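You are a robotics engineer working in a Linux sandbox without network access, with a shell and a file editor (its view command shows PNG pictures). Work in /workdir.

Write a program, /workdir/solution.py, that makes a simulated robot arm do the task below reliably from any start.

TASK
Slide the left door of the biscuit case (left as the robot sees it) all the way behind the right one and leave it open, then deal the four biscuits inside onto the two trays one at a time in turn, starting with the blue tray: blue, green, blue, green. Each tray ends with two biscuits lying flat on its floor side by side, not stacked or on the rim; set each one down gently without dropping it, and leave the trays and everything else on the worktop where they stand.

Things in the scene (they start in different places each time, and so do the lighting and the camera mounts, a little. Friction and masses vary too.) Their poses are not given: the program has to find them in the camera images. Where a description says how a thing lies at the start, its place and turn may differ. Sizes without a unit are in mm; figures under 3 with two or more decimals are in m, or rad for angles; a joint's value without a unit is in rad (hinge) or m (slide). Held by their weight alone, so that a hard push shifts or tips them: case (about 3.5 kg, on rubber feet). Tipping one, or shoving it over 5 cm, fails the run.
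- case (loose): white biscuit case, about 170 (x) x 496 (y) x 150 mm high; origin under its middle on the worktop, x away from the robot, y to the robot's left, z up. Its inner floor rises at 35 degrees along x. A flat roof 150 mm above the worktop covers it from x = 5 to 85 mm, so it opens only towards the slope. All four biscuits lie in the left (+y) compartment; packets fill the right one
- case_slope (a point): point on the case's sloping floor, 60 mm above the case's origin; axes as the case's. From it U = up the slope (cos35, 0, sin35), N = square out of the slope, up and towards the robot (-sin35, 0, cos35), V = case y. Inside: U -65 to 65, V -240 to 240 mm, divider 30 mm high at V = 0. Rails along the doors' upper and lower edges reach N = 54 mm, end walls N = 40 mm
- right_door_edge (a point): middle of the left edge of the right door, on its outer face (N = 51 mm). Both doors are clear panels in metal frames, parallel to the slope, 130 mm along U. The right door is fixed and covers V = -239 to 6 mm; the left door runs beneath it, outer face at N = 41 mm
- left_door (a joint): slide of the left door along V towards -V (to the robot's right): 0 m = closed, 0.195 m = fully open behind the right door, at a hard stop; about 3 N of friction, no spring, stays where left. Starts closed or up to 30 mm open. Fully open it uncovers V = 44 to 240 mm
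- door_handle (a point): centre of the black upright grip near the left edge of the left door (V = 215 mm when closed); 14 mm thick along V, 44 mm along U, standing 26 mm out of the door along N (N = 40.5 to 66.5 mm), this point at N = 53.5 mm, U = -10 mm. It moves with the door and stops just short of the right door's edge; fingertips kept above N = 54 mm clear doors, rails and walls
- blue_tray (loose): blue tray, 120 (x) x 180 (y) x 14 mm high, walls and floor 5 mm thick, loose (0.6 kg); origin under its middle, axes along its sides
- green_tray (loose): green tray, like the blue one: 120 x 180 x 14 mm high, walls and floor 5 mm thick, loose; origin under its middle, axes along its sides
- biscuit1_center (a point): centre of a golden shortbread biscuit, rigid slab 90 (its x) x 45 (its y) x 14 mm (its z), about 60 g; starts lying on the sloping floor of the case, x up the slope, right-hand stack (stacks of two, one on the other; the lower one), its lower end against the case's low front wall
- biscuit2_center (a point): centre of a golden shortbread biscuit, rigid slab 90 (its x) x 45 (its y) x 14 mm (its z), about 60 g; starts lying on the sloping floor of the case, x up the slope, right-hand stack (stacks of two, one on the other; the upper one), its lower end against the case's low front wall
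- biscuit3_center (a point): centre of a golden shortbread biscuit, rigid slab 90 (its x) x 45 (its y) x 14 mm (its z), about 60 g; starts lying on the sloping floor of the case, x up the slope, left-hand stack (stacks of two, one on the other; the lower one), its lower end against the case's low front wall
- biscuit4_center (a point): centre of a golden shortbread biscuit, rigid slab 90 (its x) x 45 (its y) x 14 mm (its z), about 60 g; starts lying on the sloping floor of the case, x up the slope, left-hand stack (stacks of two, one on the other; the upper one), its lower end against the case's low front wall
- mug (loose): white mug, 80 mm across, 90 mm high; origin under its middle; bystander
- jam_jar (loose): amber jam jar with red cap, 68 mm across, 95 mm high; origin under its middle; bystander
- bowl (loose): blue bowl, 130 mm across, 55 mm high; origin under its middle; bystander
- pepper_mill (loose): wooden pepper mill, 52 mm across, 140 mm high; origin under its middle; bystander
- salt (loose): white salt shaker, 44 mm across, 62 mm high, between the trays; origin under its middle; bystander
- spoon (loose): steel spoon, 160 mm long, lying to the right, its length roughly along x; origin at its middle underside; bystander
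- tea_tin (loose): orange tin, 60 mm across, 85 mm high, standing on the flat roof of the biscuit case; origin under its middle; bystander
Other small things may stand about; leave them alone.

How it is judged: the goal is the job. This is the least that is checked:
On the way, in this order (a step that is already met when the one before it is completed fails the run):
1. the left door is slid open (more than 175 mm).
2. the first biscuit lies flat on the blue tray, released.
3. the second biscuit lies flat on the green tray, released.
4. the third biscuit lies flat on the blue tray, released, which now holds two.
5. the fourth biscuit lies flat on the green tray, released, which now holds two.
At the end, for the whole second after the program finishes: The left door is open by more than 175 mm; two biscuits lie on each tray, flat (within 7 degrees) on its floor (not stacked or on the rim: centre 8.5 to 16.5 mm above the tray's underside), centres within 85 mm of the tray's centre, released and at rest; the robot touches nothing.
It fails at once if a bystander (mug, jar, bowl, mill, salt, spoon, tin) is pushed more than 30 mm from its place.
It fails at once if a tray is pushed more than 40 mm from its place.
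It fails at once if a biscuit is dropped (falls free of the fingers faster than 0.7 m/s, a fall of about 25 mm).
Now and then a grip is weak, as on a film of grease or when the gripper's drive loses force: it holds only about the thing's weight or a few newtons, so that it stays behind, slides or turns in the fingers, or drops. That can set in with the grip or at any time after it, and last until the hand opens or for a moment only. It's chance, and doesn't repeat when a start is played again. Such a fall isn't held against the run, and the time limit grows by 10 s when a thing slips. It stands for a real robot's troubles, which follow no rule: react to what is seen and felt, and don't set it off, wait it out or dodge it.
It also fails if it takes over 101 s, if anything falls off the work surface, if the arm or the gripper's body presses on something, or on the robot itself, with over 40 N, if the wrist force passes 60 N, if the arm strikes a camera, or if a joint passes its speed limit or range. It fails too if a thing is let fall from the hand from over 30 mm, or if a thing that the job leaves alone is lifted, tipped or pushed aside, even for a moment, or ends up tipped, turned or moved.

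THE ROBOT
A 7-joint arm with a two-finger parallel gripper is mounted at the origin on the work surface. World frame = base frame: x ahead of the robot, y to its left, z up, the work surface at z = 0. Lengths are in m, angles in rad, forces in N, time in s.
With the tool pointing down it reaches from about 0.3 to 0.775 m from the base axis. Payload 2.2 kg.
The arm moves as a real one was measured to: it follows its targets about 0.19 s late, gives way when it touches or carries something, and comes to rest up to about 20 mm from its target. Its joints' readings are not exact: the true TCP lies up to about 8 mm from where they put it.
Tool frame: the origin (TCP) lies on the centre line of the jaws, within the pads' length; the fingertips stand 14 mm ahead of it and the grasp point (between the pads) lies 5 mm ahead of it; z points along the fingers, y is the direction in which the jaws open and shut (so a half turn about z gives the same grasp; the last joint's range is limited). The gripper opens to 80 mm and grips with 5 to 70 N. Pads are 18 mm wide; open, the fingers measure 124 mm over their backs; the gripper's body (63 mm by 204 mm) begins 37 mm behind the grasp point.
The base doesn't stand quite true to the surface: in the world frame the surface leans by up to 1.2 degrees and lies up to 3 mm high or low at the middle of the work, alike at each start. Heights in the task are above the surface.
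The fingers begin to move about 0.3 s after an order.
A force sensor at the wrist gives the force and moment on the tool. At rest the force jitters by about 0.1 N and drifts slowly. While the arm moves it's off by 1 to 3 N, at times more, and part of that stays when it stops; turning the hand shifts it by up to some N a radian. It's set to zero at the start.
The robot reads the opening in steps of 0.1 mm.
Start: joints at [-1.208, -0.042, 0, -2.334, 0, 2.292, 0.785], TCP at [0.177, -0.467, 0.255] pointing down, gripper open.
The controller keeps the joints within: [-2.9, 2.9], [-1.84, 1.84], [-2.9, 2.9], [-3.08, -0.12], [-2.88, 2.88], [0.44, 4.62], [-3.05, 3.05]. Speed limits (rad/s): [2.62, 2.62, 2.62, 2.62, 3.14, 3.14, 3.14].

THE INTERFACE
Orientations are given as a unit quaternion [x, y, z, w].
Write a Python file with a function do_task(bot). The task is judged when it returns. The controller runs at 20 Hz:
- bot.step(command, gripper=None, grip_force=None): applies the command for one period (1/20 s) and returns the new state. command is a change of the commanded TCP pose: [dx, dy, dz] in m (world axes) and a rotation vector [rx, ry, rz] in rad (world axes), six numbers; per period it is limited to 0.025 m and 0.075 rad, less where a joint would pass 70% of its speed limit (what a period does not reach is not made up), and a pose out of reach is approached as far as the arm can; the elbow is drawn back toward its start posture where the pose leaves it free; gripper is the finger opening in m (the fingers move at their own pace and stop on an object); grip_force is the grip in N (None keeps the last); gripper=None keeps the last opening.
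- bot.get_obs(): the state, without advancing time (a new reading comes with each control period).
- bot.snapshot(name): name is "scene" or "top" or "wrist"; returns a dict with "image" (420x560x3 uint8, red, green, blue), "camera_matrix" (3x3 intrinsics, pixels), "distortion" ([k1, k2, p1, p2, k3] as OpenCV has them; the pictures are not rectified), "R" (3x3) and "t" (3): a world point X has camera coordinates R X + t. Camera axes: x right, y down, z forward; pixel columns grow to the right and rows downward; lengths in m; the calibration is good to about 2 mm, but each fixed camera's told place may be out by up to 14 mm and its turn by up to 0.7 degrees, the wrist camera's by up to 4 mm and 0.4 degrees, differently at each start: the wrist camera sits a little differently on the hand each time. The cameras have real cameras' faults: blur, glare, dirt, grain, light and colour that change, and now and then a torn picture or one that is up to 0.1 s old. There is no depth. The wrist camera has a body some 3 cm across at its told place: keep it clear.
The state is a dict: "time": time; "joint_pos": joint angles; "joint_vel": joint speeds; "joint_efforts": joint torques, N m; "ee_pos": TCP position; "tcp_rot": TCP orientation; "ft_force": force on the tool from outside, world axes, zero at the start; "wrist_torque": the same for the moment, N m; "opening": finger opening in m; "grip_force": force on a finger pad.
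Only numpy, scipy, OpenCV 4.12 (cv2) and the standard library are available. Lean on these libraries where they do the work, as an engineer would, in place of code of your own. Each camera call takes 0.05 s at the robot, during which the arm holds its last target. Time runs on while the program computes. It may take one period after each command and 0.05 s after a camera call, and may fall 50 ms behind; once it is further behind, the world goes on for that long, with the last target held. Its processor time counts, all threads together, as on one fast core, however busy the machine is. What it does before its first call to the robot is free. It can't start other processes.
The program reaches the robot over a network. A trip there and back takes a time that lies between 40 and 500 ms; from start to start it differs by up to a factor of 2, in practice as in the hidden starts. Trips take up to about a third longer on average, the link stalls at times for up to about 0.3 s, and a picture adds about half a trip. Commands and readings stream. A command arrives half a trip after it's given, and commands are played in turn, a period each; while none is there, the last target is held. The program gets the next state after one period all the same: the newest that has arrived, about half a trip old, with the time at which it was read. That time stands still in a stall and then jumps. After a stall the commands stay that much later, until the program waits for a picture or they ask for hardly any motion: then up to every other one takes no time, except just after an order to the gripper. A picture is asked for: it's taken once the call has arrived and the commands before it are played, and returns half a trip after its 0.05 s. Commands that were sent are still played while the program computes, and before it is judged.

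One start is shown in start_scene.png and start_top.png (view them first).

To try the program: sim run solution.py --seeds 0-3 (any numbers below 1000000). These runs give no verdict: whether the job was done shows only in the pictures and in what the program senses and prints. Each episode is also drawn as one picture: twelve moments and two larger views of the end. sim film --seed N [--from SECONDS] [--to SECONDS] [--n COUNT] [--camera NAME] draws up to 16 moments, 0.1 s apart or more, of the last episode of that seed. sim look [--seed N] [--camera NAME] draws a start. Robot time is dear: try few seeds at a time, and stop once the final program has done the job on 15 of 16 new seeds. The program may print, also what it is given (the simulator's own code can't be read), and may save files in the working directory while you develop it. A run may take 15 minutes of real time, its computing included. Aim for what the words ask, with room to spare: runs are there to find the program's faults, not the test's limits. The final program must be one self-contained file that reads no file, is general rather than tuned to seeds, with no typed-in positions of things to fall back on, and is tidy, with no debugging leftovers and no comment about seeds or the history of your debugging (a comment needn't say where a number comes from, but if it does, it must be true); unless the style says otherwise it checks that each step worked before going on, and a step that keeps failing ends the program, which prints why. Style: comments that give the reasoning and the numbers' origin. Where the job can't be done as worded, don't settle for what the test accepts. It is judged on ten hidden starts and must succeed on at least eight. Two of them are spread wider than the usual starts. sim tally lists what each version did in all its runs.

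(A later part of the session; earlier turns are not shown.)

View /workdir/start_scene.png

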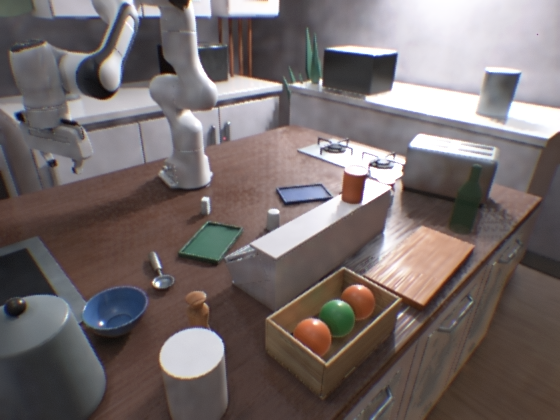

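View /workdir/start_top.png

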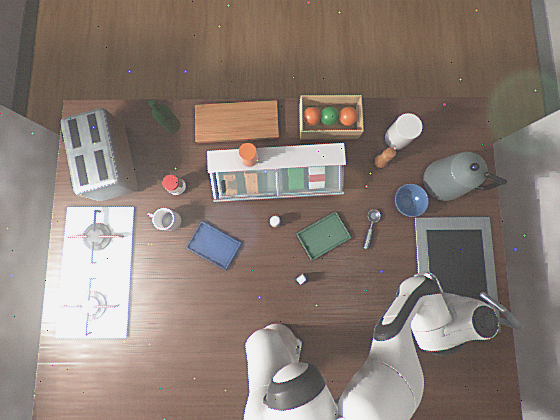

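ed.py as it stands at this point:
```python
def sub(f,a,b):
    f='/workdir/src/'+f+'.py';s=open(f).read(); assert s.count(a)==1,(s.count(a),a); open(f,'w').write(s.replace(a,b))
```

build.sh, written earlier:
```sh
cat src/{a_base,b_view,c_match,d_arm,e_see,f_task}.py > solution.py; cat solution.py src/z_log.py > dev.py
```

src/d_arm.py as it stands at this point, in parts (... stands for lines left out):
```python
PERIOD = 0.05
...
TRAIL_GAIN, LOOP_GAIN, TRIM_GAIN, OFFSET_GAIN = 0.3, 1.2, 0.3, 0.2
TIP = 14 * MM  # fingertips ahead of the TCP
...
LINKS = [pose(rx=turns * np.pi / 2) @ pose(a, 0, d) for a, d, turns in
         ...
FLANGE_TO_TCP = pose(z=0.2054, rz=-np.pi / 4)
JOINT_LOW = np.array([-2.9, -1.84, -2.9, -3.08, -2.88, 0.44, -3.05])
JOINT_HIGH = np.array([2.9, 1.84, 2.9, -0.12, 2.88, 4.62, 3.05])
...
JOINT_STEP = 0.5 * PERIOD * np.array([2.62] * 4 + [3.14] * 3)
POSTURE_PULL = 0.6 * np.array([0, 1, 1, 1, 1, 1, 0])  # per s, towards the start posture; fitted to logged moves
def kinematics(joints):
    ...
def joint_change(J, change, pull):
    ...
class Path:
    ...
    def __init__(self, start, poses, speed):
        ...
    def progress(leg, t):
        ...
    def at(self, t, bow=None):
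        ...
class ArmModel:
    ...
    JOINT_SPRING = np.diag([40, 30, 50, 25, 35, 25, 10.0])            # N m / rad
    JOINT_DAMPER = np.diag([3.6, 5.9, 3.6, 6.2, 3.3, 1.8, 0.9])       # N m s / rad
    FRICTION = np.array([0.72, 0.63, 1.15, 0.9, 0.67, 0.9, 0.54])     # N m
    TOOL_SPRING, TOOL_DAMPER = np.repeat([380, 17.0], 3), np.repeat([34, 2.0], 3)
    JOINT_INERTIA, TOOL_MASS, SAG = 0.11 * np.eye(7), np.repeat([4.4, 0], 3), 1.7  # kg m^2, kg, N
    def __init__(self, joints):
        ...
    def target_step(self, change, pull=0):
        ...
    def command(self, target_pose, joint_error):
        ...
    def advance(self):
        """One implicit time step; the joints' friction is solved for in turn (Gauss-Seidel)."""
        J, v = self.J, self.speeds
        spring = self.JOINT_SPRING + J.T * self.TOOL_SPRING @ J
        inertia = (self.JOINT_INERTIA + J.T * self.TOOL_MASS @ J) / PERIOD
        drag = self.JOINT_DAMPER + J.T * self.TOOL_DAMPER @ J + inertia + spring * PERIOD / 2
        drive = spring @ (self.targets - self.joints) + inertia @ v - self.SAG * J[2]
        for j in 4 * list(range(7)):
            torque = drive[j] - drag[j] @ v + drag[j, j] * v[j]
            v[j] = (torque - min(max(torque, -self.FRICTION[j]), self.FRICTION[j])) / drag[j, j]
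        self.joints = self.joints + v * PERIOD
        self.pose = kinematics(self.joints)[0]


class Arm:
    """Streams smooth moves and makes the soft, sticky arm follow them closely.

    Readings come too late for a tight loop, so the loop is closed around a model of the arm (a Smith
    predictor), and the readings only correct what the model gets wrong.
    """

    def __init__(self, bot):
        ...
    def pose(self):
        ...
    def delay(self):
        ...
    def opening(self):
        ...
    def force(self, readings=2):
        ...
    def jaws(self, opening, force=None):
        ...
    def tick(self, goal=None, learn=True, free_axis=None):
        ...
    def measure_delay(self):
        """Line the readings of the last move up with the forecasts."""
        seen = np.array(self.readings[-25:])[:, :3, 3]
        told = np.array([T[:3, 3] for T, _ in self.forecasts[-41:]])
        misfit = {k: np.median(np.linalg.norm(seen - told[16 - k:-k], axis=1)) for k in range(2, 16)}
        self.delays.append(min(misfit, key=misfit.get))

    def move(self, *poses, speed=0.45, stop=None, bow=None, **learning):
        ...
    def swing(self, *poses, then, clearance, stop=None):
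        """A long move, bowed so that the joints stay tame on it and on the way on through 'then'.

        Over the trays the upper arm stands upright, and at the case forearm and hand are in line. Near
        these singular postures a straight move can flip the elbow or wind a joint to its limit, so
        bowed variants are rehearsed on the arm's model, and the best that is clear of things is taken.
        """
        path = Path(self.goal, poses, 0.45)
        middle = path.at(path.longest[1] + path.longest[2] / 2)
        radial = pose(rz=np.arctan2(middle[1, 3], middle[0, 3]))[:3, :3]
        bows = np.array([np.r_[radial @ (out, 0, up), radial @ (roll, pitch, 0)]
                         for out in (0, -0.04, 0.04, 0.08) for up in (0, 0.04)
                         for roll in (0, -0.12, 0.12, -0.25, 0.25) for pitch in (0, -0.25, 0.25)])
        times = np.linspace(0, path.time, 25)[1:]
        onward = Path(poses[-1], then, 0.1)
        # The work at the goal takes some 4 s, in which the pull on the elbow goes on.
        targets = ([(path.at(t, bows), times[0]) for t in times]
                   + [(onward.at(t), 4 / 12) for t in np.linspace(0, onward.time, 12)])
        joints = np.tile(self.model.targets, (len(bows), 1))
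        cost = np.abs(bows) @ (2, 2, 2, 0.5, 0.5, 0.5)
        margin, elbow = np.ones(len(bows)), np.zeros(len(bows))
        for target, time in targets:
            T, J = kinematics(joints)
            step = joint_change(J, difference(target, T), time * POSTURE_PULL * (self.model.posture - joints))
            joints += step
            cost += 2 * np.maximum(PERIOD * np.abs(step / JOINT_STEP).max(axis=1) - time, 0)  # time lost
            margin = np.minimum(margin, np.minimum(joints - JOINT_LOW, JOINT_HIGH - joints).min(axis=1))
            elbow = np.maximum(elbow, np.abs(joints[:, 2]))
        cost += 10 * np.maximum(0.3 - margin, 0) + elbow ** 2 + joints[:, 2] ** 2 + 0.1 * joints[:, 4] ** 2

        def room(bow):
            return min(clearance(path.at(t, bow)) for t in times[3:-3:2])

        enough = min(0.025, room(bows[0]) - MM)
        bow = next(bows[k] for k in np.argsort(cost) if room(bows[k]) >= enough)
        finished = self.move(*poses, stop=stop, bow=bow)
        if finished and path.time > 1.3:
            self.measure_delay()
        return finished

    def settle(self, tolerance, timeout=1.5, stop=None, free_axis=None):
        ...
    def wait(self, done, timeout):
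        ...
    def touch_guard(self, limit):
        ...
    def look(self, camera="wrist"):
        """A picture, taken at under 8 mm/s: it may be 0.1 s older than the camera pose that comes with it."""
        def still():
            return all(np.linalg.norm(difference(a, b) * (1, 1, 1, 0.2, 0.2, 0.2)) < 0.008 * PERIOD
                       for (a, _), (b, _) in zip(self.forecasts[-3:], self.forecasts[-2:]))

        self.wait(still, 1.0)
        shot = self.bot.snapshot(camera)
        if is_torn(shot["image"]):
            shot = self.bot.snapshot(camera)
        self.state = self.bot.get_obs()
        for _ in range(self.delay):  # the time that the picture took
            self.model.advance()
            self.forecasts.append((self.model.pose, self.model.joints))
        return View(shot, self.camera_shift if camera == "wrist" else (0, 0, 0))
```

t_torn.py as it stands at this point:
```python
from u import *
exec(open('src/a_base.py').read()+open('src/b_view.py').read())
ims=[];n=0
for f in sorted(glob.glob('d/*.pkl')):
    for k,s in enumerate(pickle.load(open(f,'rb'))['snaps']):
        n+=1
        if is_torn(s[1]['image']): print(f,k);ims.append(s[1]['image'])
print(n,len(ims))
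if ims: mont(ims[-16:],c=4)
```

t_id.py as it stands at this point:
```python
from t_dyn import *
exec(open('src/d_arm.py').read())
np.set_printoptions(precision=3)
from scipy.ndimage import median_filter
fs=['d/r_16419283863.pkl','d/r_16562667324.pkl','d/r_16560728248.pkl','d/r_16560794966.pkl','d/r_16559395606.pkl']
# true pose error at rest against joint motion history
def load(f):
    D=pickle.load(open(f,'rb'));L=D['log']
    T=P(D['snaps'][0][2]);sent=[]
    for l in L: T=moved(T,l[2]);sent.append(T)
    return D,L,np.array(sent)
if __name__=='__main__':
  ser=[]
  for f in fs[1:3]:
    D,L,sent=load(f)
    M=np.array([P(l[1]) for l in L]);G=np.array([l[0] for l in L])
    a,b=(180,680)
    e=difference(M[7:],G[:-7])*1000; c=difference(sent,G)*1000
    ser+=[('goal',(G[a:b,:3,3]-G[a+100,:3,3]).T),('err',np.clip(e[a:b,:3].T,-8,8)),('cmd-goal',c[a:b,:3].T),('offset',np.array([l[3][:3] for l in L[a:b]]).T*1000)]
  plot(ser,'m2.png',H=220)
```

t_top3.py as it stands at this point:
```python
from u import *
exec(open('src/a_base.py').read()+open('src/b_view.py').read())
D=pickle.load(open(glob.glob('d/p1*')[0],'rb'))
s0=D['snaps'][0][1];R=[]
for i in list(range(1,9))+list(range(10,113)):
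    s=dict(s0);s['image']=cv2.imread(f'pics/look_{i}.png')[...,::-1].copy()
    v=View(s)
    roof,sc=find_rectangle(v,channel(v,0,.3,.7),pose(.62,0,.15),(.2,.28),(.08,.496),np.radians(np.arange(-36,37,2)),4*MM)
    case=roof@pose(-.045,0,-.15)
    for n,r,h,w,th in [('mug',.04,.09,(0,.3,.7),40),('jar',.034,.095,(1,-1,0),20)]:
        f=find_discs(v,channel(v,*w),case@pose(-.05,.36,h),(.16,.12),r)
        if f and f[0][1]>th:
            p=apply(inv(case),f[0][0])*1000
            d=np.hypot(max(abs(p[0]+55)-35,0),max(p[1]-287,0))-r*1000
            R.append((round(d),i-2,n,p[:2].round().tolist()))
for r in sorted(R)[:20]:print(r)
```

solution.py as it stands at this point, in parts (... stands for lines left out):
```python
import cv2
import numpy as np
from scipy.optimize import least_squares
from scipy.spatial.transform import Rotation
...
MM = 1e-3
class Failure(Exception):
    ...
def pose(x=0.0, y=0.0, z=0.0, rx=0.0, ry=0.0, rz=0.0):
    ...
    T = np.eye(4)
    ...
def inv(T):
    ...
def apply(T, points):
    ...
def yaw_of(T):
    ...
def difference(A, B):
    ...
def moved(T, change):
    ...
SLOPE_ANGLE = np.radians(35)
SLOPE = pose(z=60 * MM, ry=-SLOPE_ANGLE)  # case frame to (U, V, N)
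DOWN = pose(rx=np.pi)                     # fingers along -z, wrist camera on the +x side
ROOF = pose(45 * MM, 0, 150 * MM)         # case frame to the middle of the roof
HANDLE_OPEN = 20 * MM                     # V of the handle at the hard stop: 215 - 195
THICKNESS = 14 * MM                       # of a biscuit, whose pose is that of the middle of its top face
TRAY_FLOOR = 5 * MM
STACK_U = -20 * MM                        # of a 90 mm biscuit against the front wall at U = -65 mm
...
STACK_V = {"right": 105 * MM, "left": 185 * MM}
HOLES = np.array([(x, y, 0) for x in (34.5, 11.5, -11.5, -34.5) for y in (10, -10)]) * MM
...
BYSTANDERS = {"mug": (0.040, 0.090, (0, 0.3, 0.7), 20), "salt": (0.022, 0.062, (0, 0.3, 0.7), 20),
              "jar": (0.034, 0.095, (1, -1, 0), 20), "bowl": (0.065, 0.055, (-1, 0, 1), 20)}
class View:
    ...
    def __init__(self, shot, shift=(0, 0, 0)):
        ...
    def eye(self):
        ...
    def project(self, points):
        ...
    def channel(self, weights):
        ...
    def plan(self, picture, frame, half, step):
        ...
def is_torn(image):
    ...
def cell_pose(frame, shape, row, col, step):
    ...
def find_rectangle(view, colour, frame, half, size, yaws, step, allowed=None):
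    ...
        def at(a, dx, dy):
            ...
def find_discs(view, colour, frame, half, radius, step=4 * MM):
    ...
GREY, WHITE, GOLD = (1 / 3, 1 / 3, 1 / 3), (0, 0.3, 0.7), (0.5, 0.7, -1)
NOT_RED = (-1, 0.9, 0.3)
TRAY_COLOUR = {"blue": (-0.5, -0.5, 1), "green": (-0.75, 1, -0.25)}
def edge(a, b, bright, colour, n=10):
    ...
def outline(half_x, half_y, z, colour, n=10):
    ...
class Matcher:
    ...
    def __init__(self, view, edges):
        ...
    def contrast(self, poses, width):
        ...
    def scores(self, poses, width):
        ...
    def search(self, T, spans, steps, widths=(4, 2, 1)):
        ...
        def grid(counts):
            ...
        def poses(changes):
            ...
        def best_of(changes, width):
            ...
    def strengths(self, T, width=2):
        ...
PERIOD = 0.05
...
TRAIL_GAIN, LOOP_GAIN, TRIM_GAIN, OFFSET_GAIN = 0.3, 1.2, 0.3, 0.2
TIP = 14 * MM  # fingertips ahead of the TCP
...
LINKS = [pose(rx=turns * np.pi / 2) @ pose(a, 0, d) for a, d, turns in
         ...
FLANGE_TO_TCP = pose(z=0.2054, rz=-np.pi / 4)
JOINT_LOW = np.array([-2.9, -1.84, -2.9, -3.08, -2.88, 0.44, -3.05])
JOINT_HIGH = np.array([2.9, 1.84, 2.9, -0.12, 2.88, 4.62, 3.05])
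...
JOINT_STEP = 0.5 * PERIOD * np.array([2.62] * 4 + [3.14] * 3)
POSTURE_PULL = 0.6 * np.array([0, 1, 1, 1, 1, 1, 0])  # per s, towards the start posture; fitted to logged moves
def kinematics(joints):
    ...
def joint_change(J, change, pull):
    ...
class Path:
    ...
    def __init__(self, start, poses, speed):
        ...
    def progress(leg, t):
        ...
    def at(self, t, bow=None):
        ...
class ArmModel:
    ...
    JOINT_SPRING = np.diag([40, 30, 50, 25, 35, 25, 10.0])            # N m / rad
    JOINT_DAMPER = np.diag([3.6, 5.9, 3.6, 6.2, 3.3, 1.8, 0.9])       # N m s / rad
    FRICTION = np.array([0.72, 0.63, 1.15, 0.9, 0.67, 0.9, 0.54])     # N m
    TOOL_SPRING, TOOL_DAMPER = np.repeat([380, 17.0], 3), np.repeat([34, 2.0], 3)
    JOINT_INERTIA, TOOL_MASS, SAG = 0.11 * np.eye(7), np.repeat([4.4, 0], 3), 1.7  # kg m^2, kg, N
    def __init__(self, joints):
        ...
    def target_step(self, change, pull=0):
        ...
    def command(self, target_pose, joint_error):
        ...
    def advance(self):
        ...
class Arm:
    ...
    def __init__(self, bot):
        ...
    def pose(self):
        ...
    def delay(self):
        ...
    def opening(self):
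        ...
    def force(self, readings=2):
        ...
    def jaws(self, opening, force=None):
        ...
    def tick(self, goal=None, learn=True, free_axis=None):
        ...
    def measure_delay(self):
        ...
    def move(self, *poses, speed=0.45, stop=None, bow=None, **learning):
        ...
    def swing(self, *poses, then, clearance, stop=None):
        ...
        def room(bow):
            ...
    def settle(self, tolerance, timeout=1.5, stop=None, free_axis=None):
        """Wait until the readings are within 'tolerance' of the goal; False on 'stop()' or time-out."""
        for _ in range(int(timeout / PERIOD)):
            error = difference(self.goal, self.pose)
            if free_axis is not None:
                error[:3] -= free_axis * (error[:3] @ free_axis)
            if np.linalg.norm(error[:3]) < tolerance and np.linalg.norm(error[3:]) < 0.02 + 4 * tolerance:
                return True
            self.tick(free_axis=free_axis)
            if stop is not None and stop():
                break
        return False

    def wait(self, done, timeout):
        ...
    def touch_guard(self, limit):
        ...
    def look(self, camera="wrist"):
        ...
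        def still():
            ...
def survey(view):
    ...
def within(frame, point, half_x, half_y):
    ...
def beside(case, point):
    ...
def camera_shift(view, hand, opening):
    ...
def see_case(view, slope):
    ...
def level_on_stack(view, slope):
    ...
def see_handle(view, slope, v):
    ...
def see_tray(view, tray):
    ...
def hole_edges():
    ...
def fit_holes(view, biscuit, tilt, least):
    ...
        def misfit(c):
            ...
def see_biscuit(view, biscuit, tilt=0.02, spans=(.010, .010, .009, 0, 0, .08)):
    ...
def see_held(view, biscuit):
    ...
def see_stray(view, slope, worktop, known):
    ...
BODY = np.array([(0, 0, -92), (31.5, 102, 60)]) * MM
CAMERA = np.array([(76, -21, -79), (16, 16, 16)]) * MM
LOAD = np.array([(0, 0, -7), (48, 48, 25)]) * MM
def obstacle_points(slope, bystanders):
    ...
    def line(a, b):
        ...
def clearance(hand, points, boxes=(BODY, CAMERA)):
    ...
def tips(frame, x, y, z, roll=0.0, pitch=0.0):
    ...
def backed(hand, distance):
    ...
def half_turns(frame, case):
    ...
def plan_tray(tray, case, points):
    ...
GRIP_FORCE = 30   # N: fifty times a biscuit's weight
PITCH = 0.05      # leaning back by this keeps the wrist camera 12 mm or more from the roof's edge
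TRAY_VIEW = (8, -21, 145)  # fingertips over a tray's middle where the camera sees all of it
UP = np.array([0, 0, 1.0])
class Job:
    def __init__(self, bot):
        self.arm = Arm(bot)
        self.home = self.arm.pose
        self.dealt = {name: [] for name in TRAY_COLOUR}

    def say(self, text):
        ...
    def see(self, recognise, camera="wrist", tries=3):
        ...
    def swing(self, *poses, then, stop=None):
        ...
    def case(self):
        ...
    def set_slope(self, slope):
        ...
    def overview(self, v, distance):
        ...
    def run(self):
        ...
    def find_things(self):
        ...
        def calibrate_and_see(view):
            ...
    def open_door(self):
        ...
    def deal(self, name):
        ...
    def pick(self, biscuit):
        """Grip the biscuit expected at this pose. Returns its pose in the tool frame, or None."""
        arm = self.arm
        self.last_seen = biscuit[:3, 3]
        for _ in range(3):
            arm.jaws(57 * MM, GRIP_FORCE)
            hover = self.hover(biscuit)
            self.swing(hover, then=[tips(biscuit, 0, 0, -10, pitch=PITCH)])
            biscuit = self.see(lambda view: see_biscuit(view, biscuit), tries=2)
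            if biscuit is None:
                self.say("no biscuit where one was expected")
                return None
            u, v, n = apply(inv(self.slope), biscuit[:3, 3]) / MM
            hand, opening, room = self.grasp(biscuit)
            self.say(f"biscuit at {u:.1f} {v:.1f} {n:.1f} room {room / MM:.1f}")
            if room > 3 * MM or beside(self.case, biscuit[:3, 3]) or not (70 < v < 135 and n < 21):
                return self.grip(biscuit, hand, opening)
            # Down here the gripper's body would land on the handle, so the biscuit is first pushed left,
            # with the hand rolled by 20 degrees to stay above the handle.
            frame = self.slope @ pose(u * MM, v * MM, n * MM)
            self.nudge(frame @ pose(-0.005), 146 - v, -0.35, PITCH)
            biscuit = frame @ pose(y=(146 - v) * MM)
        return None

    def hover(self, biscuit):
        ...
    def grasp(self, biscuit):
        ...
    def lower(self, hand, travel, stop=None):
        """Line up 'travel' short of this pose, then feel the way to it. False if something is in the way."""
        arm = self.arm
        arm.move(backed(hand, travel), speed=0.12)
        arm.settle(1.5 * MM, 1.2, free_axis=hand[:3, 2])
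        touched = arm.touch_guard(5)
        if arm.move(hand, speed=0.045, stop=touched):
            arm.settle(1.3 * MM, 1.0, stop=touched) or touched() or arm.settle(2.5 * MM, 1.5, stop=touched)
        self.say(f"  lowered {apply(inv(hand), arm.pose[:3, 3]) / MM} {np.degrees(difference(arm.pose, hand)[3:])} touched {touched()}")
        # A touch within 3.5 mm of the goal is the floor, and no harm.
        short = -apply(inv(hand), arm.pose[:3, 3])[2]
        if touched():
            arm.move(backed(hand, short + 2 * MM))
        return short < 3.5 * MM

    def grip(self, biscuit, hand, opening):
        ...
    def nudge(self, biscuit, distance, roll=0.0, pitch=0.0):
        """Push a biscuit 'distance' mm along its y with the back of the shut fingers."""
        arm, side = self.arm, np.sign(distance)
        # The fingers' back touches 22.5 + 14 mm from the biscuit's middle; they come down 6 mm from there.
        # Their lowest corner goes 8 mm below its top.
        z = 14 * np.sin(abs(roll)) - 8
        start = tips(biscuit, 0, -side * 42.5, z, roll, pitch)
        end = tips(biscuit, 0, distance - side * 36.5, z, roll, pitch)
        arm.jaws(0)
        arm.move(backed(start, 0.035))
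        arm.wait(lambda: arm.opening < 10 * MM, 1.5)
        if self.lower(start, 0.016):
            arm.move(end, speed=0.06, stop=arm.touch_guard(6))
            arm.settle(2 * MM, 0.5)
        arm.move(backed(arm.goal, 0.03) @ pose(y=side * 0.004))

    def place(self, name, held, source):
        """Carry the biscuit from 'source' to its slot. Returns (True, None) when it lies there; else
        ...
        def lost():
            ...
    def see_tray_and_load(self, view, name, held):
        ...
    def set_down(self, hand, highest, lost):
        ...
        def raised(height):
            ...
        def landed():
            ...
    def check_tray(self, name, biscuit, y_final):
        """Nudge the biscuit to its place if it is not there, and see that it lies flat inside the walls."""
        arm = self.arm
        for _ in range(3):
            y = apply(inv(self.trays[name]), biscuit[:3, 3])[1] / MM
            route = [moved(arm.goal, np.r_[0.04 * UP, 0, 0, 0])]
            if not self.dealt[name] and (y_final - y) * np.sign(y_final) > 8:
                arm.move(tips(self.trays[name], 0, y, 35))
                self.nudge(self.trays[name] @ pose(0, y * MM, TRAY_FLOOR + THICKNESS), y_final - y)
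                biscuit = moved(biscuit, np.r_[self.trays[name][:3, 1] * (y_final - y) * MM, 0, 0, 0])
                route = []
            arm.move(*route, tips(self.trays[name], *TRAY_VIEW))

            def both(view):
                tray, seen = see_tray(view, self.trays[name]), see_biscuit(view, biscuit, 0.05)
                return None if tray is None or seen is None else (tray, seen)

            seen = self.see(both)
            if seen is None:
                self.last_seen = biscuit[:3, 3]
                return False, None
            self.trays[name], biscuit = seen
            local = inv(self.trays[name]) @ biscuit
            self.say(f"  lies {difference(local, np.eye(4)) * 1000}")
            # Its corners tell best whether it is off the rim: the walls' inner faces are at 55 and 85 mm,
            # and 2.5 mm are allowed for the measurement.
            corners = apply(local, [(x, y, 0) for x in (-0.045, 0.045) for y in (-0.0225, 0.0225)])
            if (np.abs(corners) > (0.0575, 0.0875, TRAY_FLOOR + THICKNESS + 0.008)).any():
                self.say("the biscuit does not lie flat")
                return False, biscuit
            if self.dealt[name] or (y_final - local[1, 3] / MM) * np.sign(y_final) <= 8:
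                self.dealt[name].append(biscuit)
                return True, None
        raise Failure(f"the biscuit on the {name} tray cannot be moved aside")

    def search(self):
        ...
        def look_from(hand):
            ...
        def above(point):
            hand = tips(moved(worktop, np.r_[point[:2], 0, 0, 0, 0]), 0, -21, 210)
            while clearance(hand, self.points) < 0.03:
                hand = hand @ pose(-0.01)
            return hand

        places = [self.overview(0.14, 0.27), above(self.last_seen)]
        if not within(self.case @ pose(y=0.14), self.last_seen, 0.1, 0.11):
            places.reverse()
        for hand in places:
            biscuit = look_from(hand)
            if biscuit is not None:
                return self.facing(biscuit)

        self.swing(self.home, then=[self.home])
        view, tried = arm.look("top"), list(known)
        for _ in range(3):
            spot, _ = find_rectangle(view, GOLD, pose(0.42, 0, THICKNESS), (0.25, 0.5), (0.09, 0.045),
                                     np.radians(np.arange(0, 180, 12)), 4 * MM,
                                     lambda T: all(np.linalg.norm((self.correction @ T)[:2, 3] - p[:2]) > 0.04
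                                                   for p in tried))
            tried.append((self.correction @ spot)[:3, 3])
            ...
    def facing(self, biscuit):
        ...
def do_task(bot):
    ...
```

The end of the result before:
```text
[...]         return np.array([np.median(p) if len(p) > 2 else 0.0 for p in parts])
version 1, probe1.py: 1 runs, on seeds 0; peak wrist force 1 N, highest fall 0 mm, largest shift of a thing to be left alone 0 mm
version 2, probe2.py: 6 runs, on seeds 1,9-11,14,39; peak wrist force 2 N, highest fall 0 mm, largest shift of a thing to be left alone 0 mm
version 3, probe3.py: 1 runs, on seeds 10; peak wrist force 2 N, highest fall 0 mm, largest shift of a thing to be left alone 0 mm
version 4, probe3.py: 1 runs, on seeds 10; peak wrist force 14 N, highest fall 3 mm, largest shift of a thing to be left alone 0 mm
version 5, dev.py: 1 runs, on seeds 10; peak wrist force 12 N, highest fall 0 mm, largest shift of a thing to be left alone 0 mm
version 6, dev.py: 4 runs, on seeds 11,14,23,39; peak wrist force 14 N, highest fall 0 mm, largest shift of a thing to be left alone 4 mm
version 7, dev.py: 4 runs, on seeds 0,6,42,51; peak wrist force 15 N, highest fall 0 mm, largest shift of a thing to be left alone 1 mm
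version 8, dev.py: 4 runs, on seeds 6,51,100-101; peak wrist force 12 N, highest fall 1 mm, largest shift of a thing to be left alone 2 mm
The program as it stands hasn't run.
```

```bash
cd /workdir && ls -t d/r_*.pkl | head -14; cat > t_gf.py <<'E'
import pickle,glob,os,numpy as np
for f in sorted(glob.glob('d/r_*.pkl'),key=os.path.getmtime)[-13:]:
    L=pickle.load(open(f,'rb'))['log']
    gf=np.array([l[1]['grip_force'] for l in L]); op=np.array([l[1]['opening'] for l in L]); z=np.array([l[1]['ee_pos'][2] for l in L]); t=np.array([l[1]['time'] for l in L])
    ks=[k for k,l in enumerate(L) if l[5] is not None and abs(l[5]-0.03)<1e-6]
    for k in ks:
        e=next((j for j in range(k+1,len(L)) if L[j][5] is not None),len(L))
        s=next((j for j in range(k,e) if gf[j]>1),k)
        if gf[s+3:e].min()<25:
            print(f,t[k]); print(' gf',np.round(gf[s-2:s+45]).astype(int)); print(' z',np.round(z[s-2:s+45]*1000).astype(int)); print(' op',np.round(op[s-2:s+45]*1000).astype(int))
E
python3 t_gf.py
```

```text
d/r_17137539421.pkl
d/r_17136226700.pkl
d/r_17127181123.pkl
d/r_17118371542.pkl
d/r_16867373034.pkl
d/r_16840497969.pkl
d/r_16837801905.pkl
d/r_16820663645.pkl
d/r_16562667324.pkl
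d/r_16560794966.pkl
d/r_16560728248.pkl
d/r_16559395606.pkl
d/r_16419283863.pkl
d/r_15560850618.pkl
d/r_16820663645.pkl 13.9667
 gf [ 0  0  8 30 30 30 30 30 30 30 30 30 30 30 30 30 30 30 30 30 30 30 30 30
 30 18 11 10 10 10 10 10 10 10 10 10 10 10 10 10 10 10 10 10 10 10 10]
 z [ 85  85  85  85  85  85  85  85  85  85  85  87  92 100 110 122 133 144
 153 157 163 164 165 167 169 171 171 168 166 166 167 169 170 172 173 174
 175 175 174 172 170 169 167 166 166 166 166]
 op [54 50 45 45 45 45 45 45 45 45 45 45 45 45 45 45 45 45 45 45 45 45 45 45
 45 45 45 45 45 45 45 45 45 45 45 45 45 45 45 45 45 45 45 45 45 45 45]
d/r_16820663645.pkl 27.475
 gf [ 0  0 30 30 30 30 30 30 30 30 30 30 30 30 30 30 30 30 30 30 30 30 30 30
 30 30 30 30 30 30 30 30 30 30 30 30 30 30 30 30 30 30 30 30 30 30 30]
 z [ 84  83  83  83  83  83  83  83  84  84  86  91 100 110 123 133 145 155
 163 167 171 172 172 172 171 170 169 168 167 167 166 166 166 167 167 169
 170 171 173 174 175 175 175 175 174 174 173]
 op [54 48 45 45 45 45 45 45 45 45 45 45 45 45 45 45 45 45 45 45 45 45 45 45
 45 45 45 45 45 45 45 45 45 45 45 45 45 45 45 45 45 45 45 45 45 45 45]
d/r_16867373034.pkl 61.3583
 gf [ 0  1 30 30 30  7  3  3  3  3  3  3  3  0  0  0  0  0  0  0  0  0  0  0
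  0  0  0  0  0  0  0  0  0  0  0  0  0  0  0  0  0  0  0  0  0  0  0]
 z [ 74  74  73  73  73  73  73  73  73  74  75  78  85  93 103 114 125 132
 139 143 145 147 151 156 160 165 169 176 179 188 195 203 213 220 229 235
 241 244 246 247 247 247 246 246 246 246 246]
 op [50 45 45 45 45 45 45 45 45 45 45 45 45 36 32 31 30 30 30 30 30 30 30 33
 36 42 46 51 54 56 57 57 57 57 57 57 57 57 57 57 57 57 57 57 57 57 57]
d/r_17127181123.pkl 70.1167
 gf [ 0  0  2  1  0  0  0  0  0  1  1 30 30 30 30 30 30 30 30 30 30 30 30 30
 30 30 30 30 30 30 30 30 30 30 30 30 30 30 30 30 30 30 30 30 30 30 30]
 z [ 72  72  72  72  72  72  72  72  72  71  71  71  71  71  71  71  71  71
  71  71  71  72  73  76  82  90  99 112 123 133 142 148 152 155 156 156
 155 154 153 153 152 151 150 150 150 152 153]
 op [56 56 56 56 56 56 56 56 54 51 46 45 45 45 45 45 45 45 45 45 45 45 45 45
 45 45 45 45 45 45 45 45 45 45 45 45 45 45 45 45 45 45 45 45 45 45 45]
d/r_17136226700.pkl 26.65
 gf [ 0  0 30 30 30 22  6  5  5  5  5  5  0  0  0  0  0  0  0  0  0  0  0  0
  0  0  0  0  0  0  0  0  0  0  0  0  0  0  0  0  0  0  0  0  0  0  0]
 z [ 83  83  83  83  84  84  84  84  84  84  87  93 101 112 124 136 146 156
 161 165 169 173 178 185 192 199 205 212 222 226 232 236 240 245 250 255
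 256 256 255 255 255 255 256 255 255 254 254]
 op [49 45 45 45 45 45 45 45 45 45 45 45 38 33 31 30 30 30 30 30 30 32 36 42
 47 51 55 56 57 57 57 57 57 57 57 57 57 57 57 57 57 57 57 57 57 57 57]
```

```bash
cd /workdir && cat > e1.py <<'E'
from ed import sub
sub('d_arm','''        self.joints = self.joints + v * PERIOD
        self.pose = kinematics(self.joints)[0]
''','''        self.joints = self.joints + v * PERIOD
        self.pose = kinematics(self.joints)[0]

    def restart(self, joints):
        """Start afresh from these joint readings of the resting arm; the tool's springs stay as taut."""
        stretch = difference(self.target_pose, self.pose)
        self.joints = np.array(joints)
        self.pose, J = kinematics(self.joints)
        self.targets = self.joints + joint_change(J, stretch, np.zeros(7))
        self.target_pose, self.J = kinematics(self.targets)
''')
sub('d_arm','''            self.model.advance()
            self.forecasts.append((self.model.pose, self.model.joints))
        return''','''            self.model.advance()
        # All commands have been played by now, so for once the reading is up to date.
        self.model.restart(self.state["joint_pos"])
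        self.sent, self.offset = self.model.target_pose, np.zeros(6)
        self.forecasts += [(self.model.pose, self.model.joints)] * 20
        return''')
sub('d_arm','''        misfit = {k: np.median(np.linalg.norm(seen - told[16 - k:-k], axis=1)) for k in range(2, 16)}
''','''        misfit = {k: (seen - told[16 - k:-k]).var(axis=0).sum() for k in range(2, 16)}
''')
sub('d_arm','''        cost += 10 * np.maximum(0.3 - margin, 0) + elbow ** 2 + joints[:, 2] ** 2 + 0.1 * joints[:, 4] ** 2
''','''        cost += 10 * np.maximum(0.3 - margin, 0) + 100 * np.maximum(0.12 - margin, 0)
        cost += elbow ** 2 + joints[:, 2] ** 2 + 0.1 * joints[:, 4] ** 2
''')
E
python3 e1.py; cat > t_del.py <<'E'
import pickle,glob,os,numpy as np
exec(open('src/a_base.py').read()+open('src/d_arm.py').read())
for f in sorted(glob.glob('d/r_*.pkl'),key=os.path.getmtime)[-8:]:
    D=pickle.load(open(f,'rb')); L=D['log']
    seen=np.array([l[1]['ee_pos'] for l in L]); told=kinematics(np.array([l[6] for l in L]))[0][:,:3,3]
    a=[];b=[];c=[]
    for s in D['snaps']:
        n=s[4]-6
        if n<42 or np.linalg.norm(seen[n-1]-seen[n-25])<0.08: continue
        S=seen[n-25:n]; T=told[n-40:n+1]
        m1={k:np.median(np.linalg.norm(S-T[16-k:-k],axis=1)) for k in range(2,16)}
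        m2={k:(S-T[16-k:-k]).var(axis=0).sum() for k in range(2,16)}
        m3={k:np.median(np.linalg.norm(S-T[16-k:-k]-np.median(S-T[16-k:-k],axis=0),axis=1)) for k in range(2,16)}
        a.append(min(m1,key=m1.get)); b.append(min(m2,key=m2.get)); c.append(min(m3,key=m3.get))
    print(f,a,b,c,sep='\n  ')
E
python3 t_del.py
```

```text
d/r_16820663645.pkl
  [4, 4, 4, 5, 4, 4, 8, 8, 6, 6]
  [4, 4, 4, 5, 4, 4, 9, 9, 6, 6]
  [5, 4, 4, 5, 4, 4, 9, 9, 7, 7]
d/r_16837801905.pkl
  [5, 5, 10, 8, 8, 5, 5, 6, 6, 5, 8, 5]
  [4, 4, 9, 8, 7, 5, 5, 6, 7, 5, 7, 5]
  [4, 4, 10, 9, 7, 5, 5, 6, 7, 5, 7, 5]
d/r_16840497969.pkl
  [5, 5, 5, 8, 5, 6, 6, 5, 7, 6, 6, 5, 6]
  [5, 5, 5, 7, 5, 4, 7, 6, 7, 6, 5, 4, 6]
  [5, 5, 5, 8, 5, 3, 6, 15, 7, 6, 5, 4, 6]
d/r_16867373034.pkl
  [9, 10, 9, 5, 8, 5, 6, 10, 6, 5, 5, 8, 5, 5, 5, 5, 5, 5, 6, 6]
  [9, 9, 8, 5, 6, 5, 6, 9, 6, 5, 5, 8, 5, 5, 5, 5, 5, 5, 6, 6]
  [8, 9, 9, 5, 8, 6, 5, 10, 6, 5, 5, 8, 5, 5, 5, 6, 5, 5, 5, 6]
d/r_17118371542.pkl
  [5, 5, 5, 5, 7, 5, 5, 5, 5, 4, 5, 9]
  [5, 5, 5, 5, 8, 6, 5, 4, 6, 5, 5, 9]
  [5, 5, 6, 5, 7, 6, 5, 4, 5, 5, 5, 9]
d/r_17127181123.pkl
  [8, 10, 8, 5, 8, 6, 5, 9, 5, 5, 8, 6]
  [8, 9, 8, 5, 15, 6, 5, 8, 6, 5, 8, 6]
  [8, 9, 8, 5, 15, 6, 6, 9, 6, 5, 7, 6]
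d/r_17136226700.pkl
  [4, 4, 4, 5, 4, 4, 4, 8, 9, 4, 6, 6, 5, 4, 4, 4, 3]
  [4, 4, 4, 5, 4, 4, 4, 8, 9, 4, 6, 6, 5, 4, 4, 4, 4]
  [4, 5, 5, 5, 4, 4, 4, 8, 9, 4, 6, 6, 5, 4, 4, 4, 4]
d/r_17137539421.pkl
  [6, 3, 2, 8, 4, 6, 3, 3, 6, 8, 9, 9, 7, 7, 7]
  [4, 5, 4, 4, 5, 7, 5, 5, 6, 4, 3, 3, 7, 4, 4]
  [3, 5, 4, 4, 5, 7, 5, 4, 6, 2, 3, 3, 7, 4, 4]
```

```bash
cd /workdir && cat > e2.py <<'E'
from ed import sub
sub('f_task','''        arm.settle(1.5 * MM, 1.2, free_axis=hand[:3, 2])
        touched = arm.touch_guard(5)
        if arm.move(hand, speed=0.045, stop=touched):
            arm.settle(1.3 * MM, 1.0, stop=touched) or touched() or arm.settle(2.5 * MM, 1.5, stop=touched)
''','''        arm.settle(1.5 * MM, 2.5, free_axis=hand[:3, 2])
        touched = arm.touch_guard(5)
        if arm.move(hand, speed=0.045, stop=touched):
            arm.settle(1.3 * MM, 2.5, stop=touched)
''')
sub('d_arm','''        """Wait until the readings are within 'tolerance' of the goal; False on 'stop()' or time-out."""
        for _ in range(int(timeout / PERIOD)):
            error''','''        """Wait until the readings are within 'tolerance' of the goal; False on 'stop()' or time-out.

        Dry friction can hold the arm just outside it for long, so after 1 s half as much again will do.
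        """
        for period in range(int(timeout / PERIOD)):
            allowed = tolerance * (1 if period * PERIOD < 1 else 1.5)
            error''')
sub('d_arm','''< tolerance and np.linalg.norm(error[3:]) < 0.02 + 4 * tolerance:''','''< allowed and np.linalg.norm(error[3:]) < 0.02 + 4 * allowed:''')
sub('f_task','''        """Push a biscuit 'distance' mm along its y with the back of the shut fingers."""''','''        """Push a biscuit 'distance' mm along its y with the back of the shut fingers; returns its new pose."""''')
sub('f_task','''            arm.settle(2 * MM, 0.5)
        arm.move(backed(arm.goal, 0.03) @ pose(y=side * 0.004))
''','''            arm.settle(2 * MM, 0.5)
        pushed = side * apply(inv(biscuit), apply(arm.pose, (0, 0, TIP)))[1] + 36.5 * MM
        arm.move(backed(arm.goal, 0.03) @ pose(y=side * 0.004))
        return biscuit @ pose(y=side * max(pushed, 0))
''')
sub('f_task','''            self.nudge(frame @ pose(-0.005), 146 - v, -0.35, PITCH)
            biscuit = frame @ pose(y=(146 - v) * MM)
''','''            biscuit = self.nudge(frame @ pose(-0.005), 146 - v, -0.35, PITCH) @ pose(0.005)
''')
sub('f_task','''                self.nudge(self.trays[name] @ pose(0, y * MM, TRAY_FLOOR + THICKNESS), y_final - y)
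                biscuit = moved(biscuit, np.r_[self.trays[name][:3, 1] * (y_final - y) * MM, 0, 0, 0])
''','''                before = self.trays[name] @ pose(0, y * MM, TRAY_FLOOR + THICKNESS)
                biscuit = self.nudge(before, y_final - y) @ inv(before) @ biscuit
''')
sub('f_task','''        self.dealt = {name: [] for name in TRAY_COLOUR}
''','''        self.slope = self.points = None  # the case's (U, V, N) frame; obstacles for the hand
        self.correction = None           # takes what the top camera sees to where the wrist camera sees it
        self.trays, self.slots, self.bystanders = {}, {}, []
        self.stock, self.dealt = [], {name: [] for name in TRAY_COLOUR}
        self.last_seen = None            # where the biscuit in hand was last known to be
''')
sub('f_task','''            tried.append((self.correction @ spot)''','''            if spot is None:
                break
            tried.append((self.correction @ spot)''')
E
python3 e2.py; bash build.sh; cat > t_sv.py <<'E'
import pickle,glob,cv2,numpy as np
exec(open('solution.py').read())
sh=dict(pickle.load(open(sorted(glob.glob('d/p1_*.pkl'))[0],'rb'))['snaps'][0][1])
import time,collections
C=collections.Counter()
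for i in list(range(1,9))+list(range(10,113)):
    im=cv2.imread(f'pics/look_{i}.png')
    if im is None or im.shape[:2]!=(420,560): print(i,None if im is None else im.shape); continue
    sh['image']=im[...,::-1].copy(); t=time.time(); r=survey(View(sh))
    if r is None: print(i,'NONE'); continue
    case,trays,by=r; pts=obstacle_points(case@SLOPE,by); out=[]
    for n,T in trays.items():
        f,sl=plan_tray(T,case,pts); room=min(clearance(tips(f,0,y[0],2),pts) for y in sl)
        out.append((n,np.round(T[:2,3],2).tolist(),int(np.degrees(yaw_of(f))),sl[0],int(room*1000))); C[abs(sl[0][0])]+=1
    if min(o[4] for o in out)<8: print(i,np.round(case[:2,3],2),int(np.degrees(yaw_of(case))),len(by),out,round(time.time()-t,2))
print(C)
E
python3 t_sv.py
```

```text
11 [ 0.64 -0.01] 0 4 [('blue', [0.36, -0.28], -64, (36, 36), 53), ('green', [0.4, 0.26], 33, (-10, 31), 7)] 0.18
21 [0.59 0.08] -2 5 [('blue', [0.4, 0.31], 45, (10, -31), 2), ('green', [0.36, -0.22], 1, (36, 36), 34)] 0.19
27 [ 0.69 -0.08] 0 4 [('blue', [0.5, -0.33], 87, (10, -31), 1), ('green', [0.35, 0.3], 80, (36, 36), 56)] 0.18
28 [ 0.64 -0.08] -11 4 [('blue', [0.49, 0.27], 63, (-10, 31), 6), ('green', [0.38, -0.24], 42, (36, 36), 18)] 0.18
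31 [ 0.63 -0.01] -2 5 [('blue', [0.42, -0.24], 57, (36, 36), 17), ('green', [0.33, 0.29], 34, (-26, -26), 0)] 0.21
36 [0.65 0.04] -6 5 [('blue', [0.46, 0.22], 46, (-26, -26), -6), ('green', [0.39, -0.2], 24, (36, 36), 47)] 0.16
41 [0.62 0.03] -6 4 [('blue', [0.44, 0.23], 52, (-26, -26), -8), ('green', [0.42, -0.13], -85, (-10, 31), 1)] 0.17
44 [ 0.64 -0.03] -15 5 [('blue', [0.41, -0.19], 70, (10, -31), 0), ('green', [0.48, 0.22], 76, (10, -31), 42)] 0.16
45 [0.64 0.02] 0 4 [('blue', [0.37, -0.29], -22, (36, 36), 67), ('green', [0.46, 0.28], 70, (10, -31), 2)] 0.17
46 [ 0.61 -0.06] 9 4 [('blue', [0.39, -0.27], 22, (36, 36), 58), ('green', [0.4, 0.17], 74, (10, -31), -5)] 0.16
53 [ 0.58 -0.02] -5 4 [('blue', [0.4, 0.3], 25, (36, 36), 25), ('green', [0.42, -0.33], 13, (10, -31), -1)] 0.18
56 [ 0.61 -0.05] -5 4 [('blue', [0.35, 0.27], 42, (10, -31), 2), ('green', [0.35, -0.26], -73, (26, 26), 12)] 0.18
62 [ 0.61 -0.08] 1 5 [('blue', [0.36, -0.31], -4, (36, 36), 73), ('green', [0.41, 0.34], 38, (26, 26), -4)] 0.18
64 [0.62 0.03] -11 4 [('blue', [0.42, 0.23], -4, (-10, 31), 26), ('green', [0.4, -0.21], -64, (-10, 31), -1)] 0.17
74 [ 0.65 -0.02] -2 5 [('blue', [0.47, 0.23], 81, (10, -31), 2), ('green', [0.43, -0.23], 29, (36, 36), 29)] 0.18
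75 [ 0.63 -0.1 ] -4 5 [('blue', [0.44, -0.15], -86, (-10, 31), 1), ('green', [0.41, 0.16], 34, (36, 36), 37)] 0.16
79 [ 0.62 -0.05] -9 5 [('blue', [0.47, 0.21], -45, (36, 36), 12), ('green', [0.4, -0.18], -70, (-10, 31), 7)] 0.18
80 [0.68 0.01] 2 5 [('blue', [0.46, 0.25], 49, (26, 26), 2), ('green', [0.46, -0.23], 63, (36, 36), 24)] 0.18
104 [ 0.6  -0.06] 9 4 [('blue', [0.36, -0.25], -22, (36, 36), 37), ('green', [0.47, 0.29], 16, (-26, -26), -5)] 0.18
109 [0.57 0.09] -7 4 [('blue', [0.4, -0.25], -68, (36, 36), 22), ('green', [0.38, 0.31], 29, (-10, 31), 7)] 0.18
Counter({36: 146, 10: 52, 26: 24})
```

```bash
cd /workdir && cat > t_sv2.py <<'E'
import pickle,glob,cv2,numpy as np,sys
exec(open('solution.py').read())
sh=dict(pickle.load(open(sorted(glob.glob('d/p1_*.pkl'))[0],'rb'))['snaps'][0][1])
tiles=[]
for i in map(int,sys.argv[1:]):
    im=cv2.imread(f'pics/look_{i}.png'); sh['image']=im[...,::-1].copy(); v=View(sh)
    case,trays,by=survey(v); pts=obstacle_points(case@SLOPE,by)
    o=cv2.resize(v.image[...,::-1].astype(np.uint8),None,fx=2,fy=2,interpolation=cv2.INTER_CUBIC)
    for p in v.project(pts): cv2.circle(o,tuple(np.int32(p*2+.5)),1,(0,255,255),-1)
    for n,T in trays.items():
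        f,sl=plan_tray(T,case,pts)
        for y in sl:
            h=tips(f,0,y[0],2); c=apply(h,[(x,yy,-.032) for x,yy in((-.0315,-.102),(.0315,-.102),(.0315,.102),(-.0315,.102))])
            cv2.polylines(o,[np.int32(v.project(c)*2+.5)],True,(255,0,255),1)
    c=np.int32(v.project((0.5,0,0))*2); o=o[max(c[1]-190,0):,max(c[0]-320,0):][:380,:640]; cv2.putText(o,str(i),(5,20),0,.7,(255,255,255),2); tiles.append(cv2.resize(o,(640,380)))
cv2.imwrite('m.png',np.vstack([np.hstack(tiles[k:k+3]) for k in range(0,len(tiles),3)]))
E
python3 t_sv2.py 36 41 46 62 104 53 31 27 44
```

View /workdir/m.png

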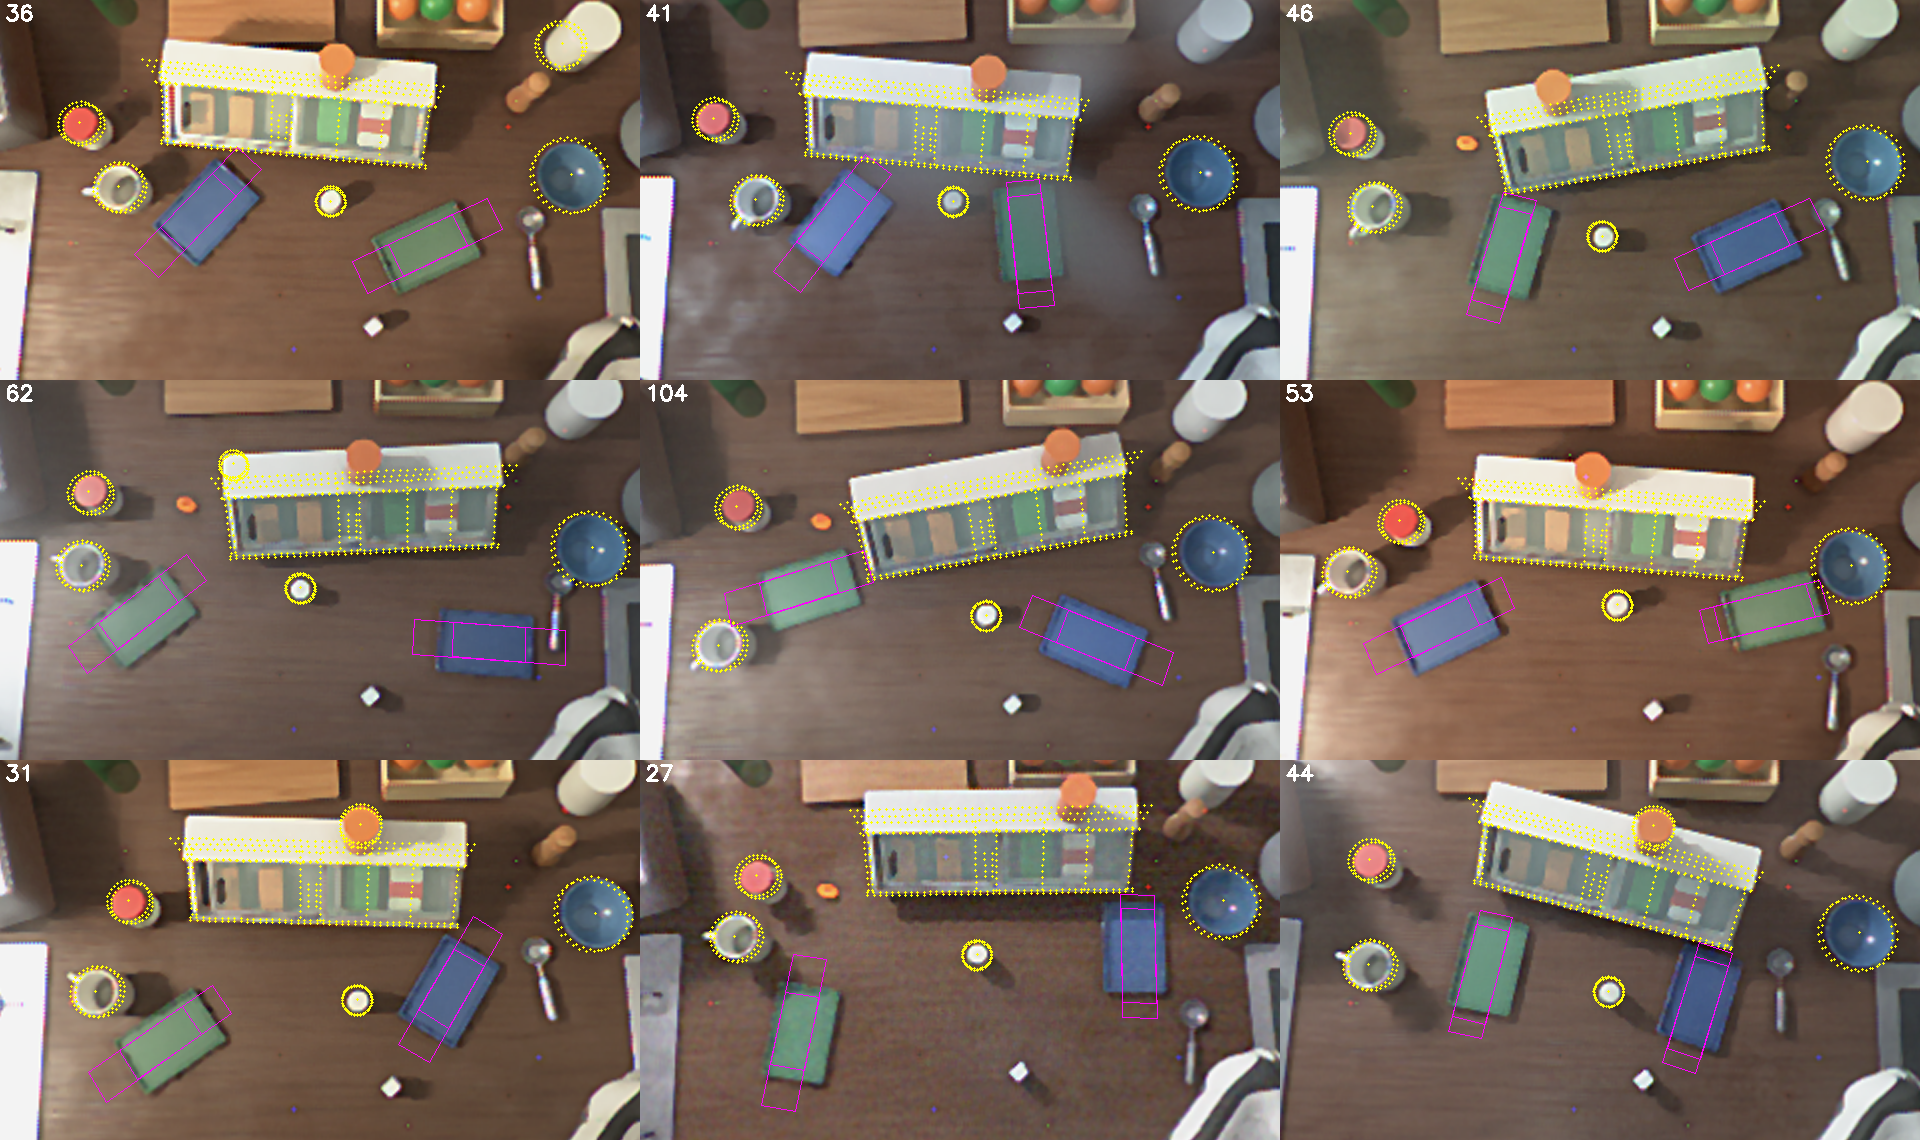

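```bash
cd /workdir && cat > t_sv3.py <<'E'
import pickle,glob,cv2,numpy as np,sys
exec(open('solution.py').read())
sh=dict(pickle.load(open(sorted(glob.glob('d/p1_*.pkl'))[0],'rb'))['snaps'][0][1])
for i in [11,21,27,28,31,36,41,44,45,46,53,56,62,64,74,75,79,80,104,109]:
    im=cv2.imread(f'pics/look_{i}.png'); sh['image']=im[...,::-1].copy(); v=View(sh)
    case,trays,by=survey(v); pts=obstacle_points(case@SLOPE,by); pc=obstacle_points(case@SLOPE,[])
    for n,T in trays.items():
        f,sl=plan_tray(T,case,pts)
        if min(clearance(tips(f,0,y[0],2),pts) for y in sl)>0.008: continue
        print(i,n,sl,[[int(1000*min(clearance(tips(f,x,y[0],7,0,PITCH),P,(B,)) for y in sl)) for B,P in ((BODY,pc),(BODY,pts),(CAMERA,pts))] for x in (0,-5,5)])
E
python3 t_sv3.py
```

```text
11 green [(-10, 31), (-37, -37)] [[39, 39, 8], [44, 44, 12], [35, 35, 6]]
21 blue [(10, -31), (37, 37)] [[26, 26, 4], [29, 29, 9], [23, 23, 1]]
27 blue [(10, -31), (37, 37)] [[1, 1, 108], [2, 2, 108], [1, 1, 108]]
28 blue [(-10, 31), (-37, -37)] [[7, 7, 9], [7, 7, 14], [7, 7, 5]]
31 green [(-26, -26), (41, 41)] [[120, 63, 4], [124, 68, 8], [116, 58, 0]]
36 blue [(-26, -26), (41, 41)] [[-3, -3, -1], [1, 1, 1], [-5, -5, -1]]
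41 blue [(-26, -26), (41, 41)] [[-8, -8, -1], [-7, -7, 0], [-8, -8, -1]]
41 green [(-10, 31), (-37, -37)] [[1, 1, 60], [3, 3, 60], [1, 1, 60]]
44 blue [(10, -31), (37, 37)] [[0, 0, 55], [0, 0, 59], [0, 0, 51]]
45 green [(10, -31), (37, 37)] [[2, 2, 52], [2, 2, 57], [2, 2, 47]]
46 green [(10, -31), (37, 37)] [[-5, -5, 109], [0, 0, 108], [-5, -5, 105]]
53 green [(10, -31), (37, 37)] [[36, 0, 11], [41, 0, 14], [31, -1, 9]]
56 blue [(10, -31), (37, 37)] [[106, 54, 4], [109, 59, 7], [102, 49, 1]]
62 green [(26, 26), (-41, -41)] [[58, 51, -1], [58, 56, 1], [58, 46, -1]]
64 green [(-10, 31), (-37, -37)] [[-1, -1, 74], [0, 0, 72], [-1, -1, 76]]
74 blue [(10, -31), (37, 37)] [[2, 2, 46], [2, 2, 51], [2, 2, 42]]
75 blue [(-10, 31), (-37, -37)] [[1, 1, 61], [2, 2, 62], [1, 1, 61]]
79 green [(-10, 31), (-37, -37)] [[8, 8, 44], [12, 12, 47], [7, 7, 42]]
80 blue [(26, 26), (-41, -41)] [[5, 5, 2], [6, 6, 6], [2, 2, 1]]
104 green [(-26, -26), (41, 41)] [[-5, -6, 44], [-5, -11, 49], [-4, -4, 39]]
109 green [(-10, 31), (-37, -37)] [[15, 15, 11], [20, 20, 15], [12, 12, 7]]
```

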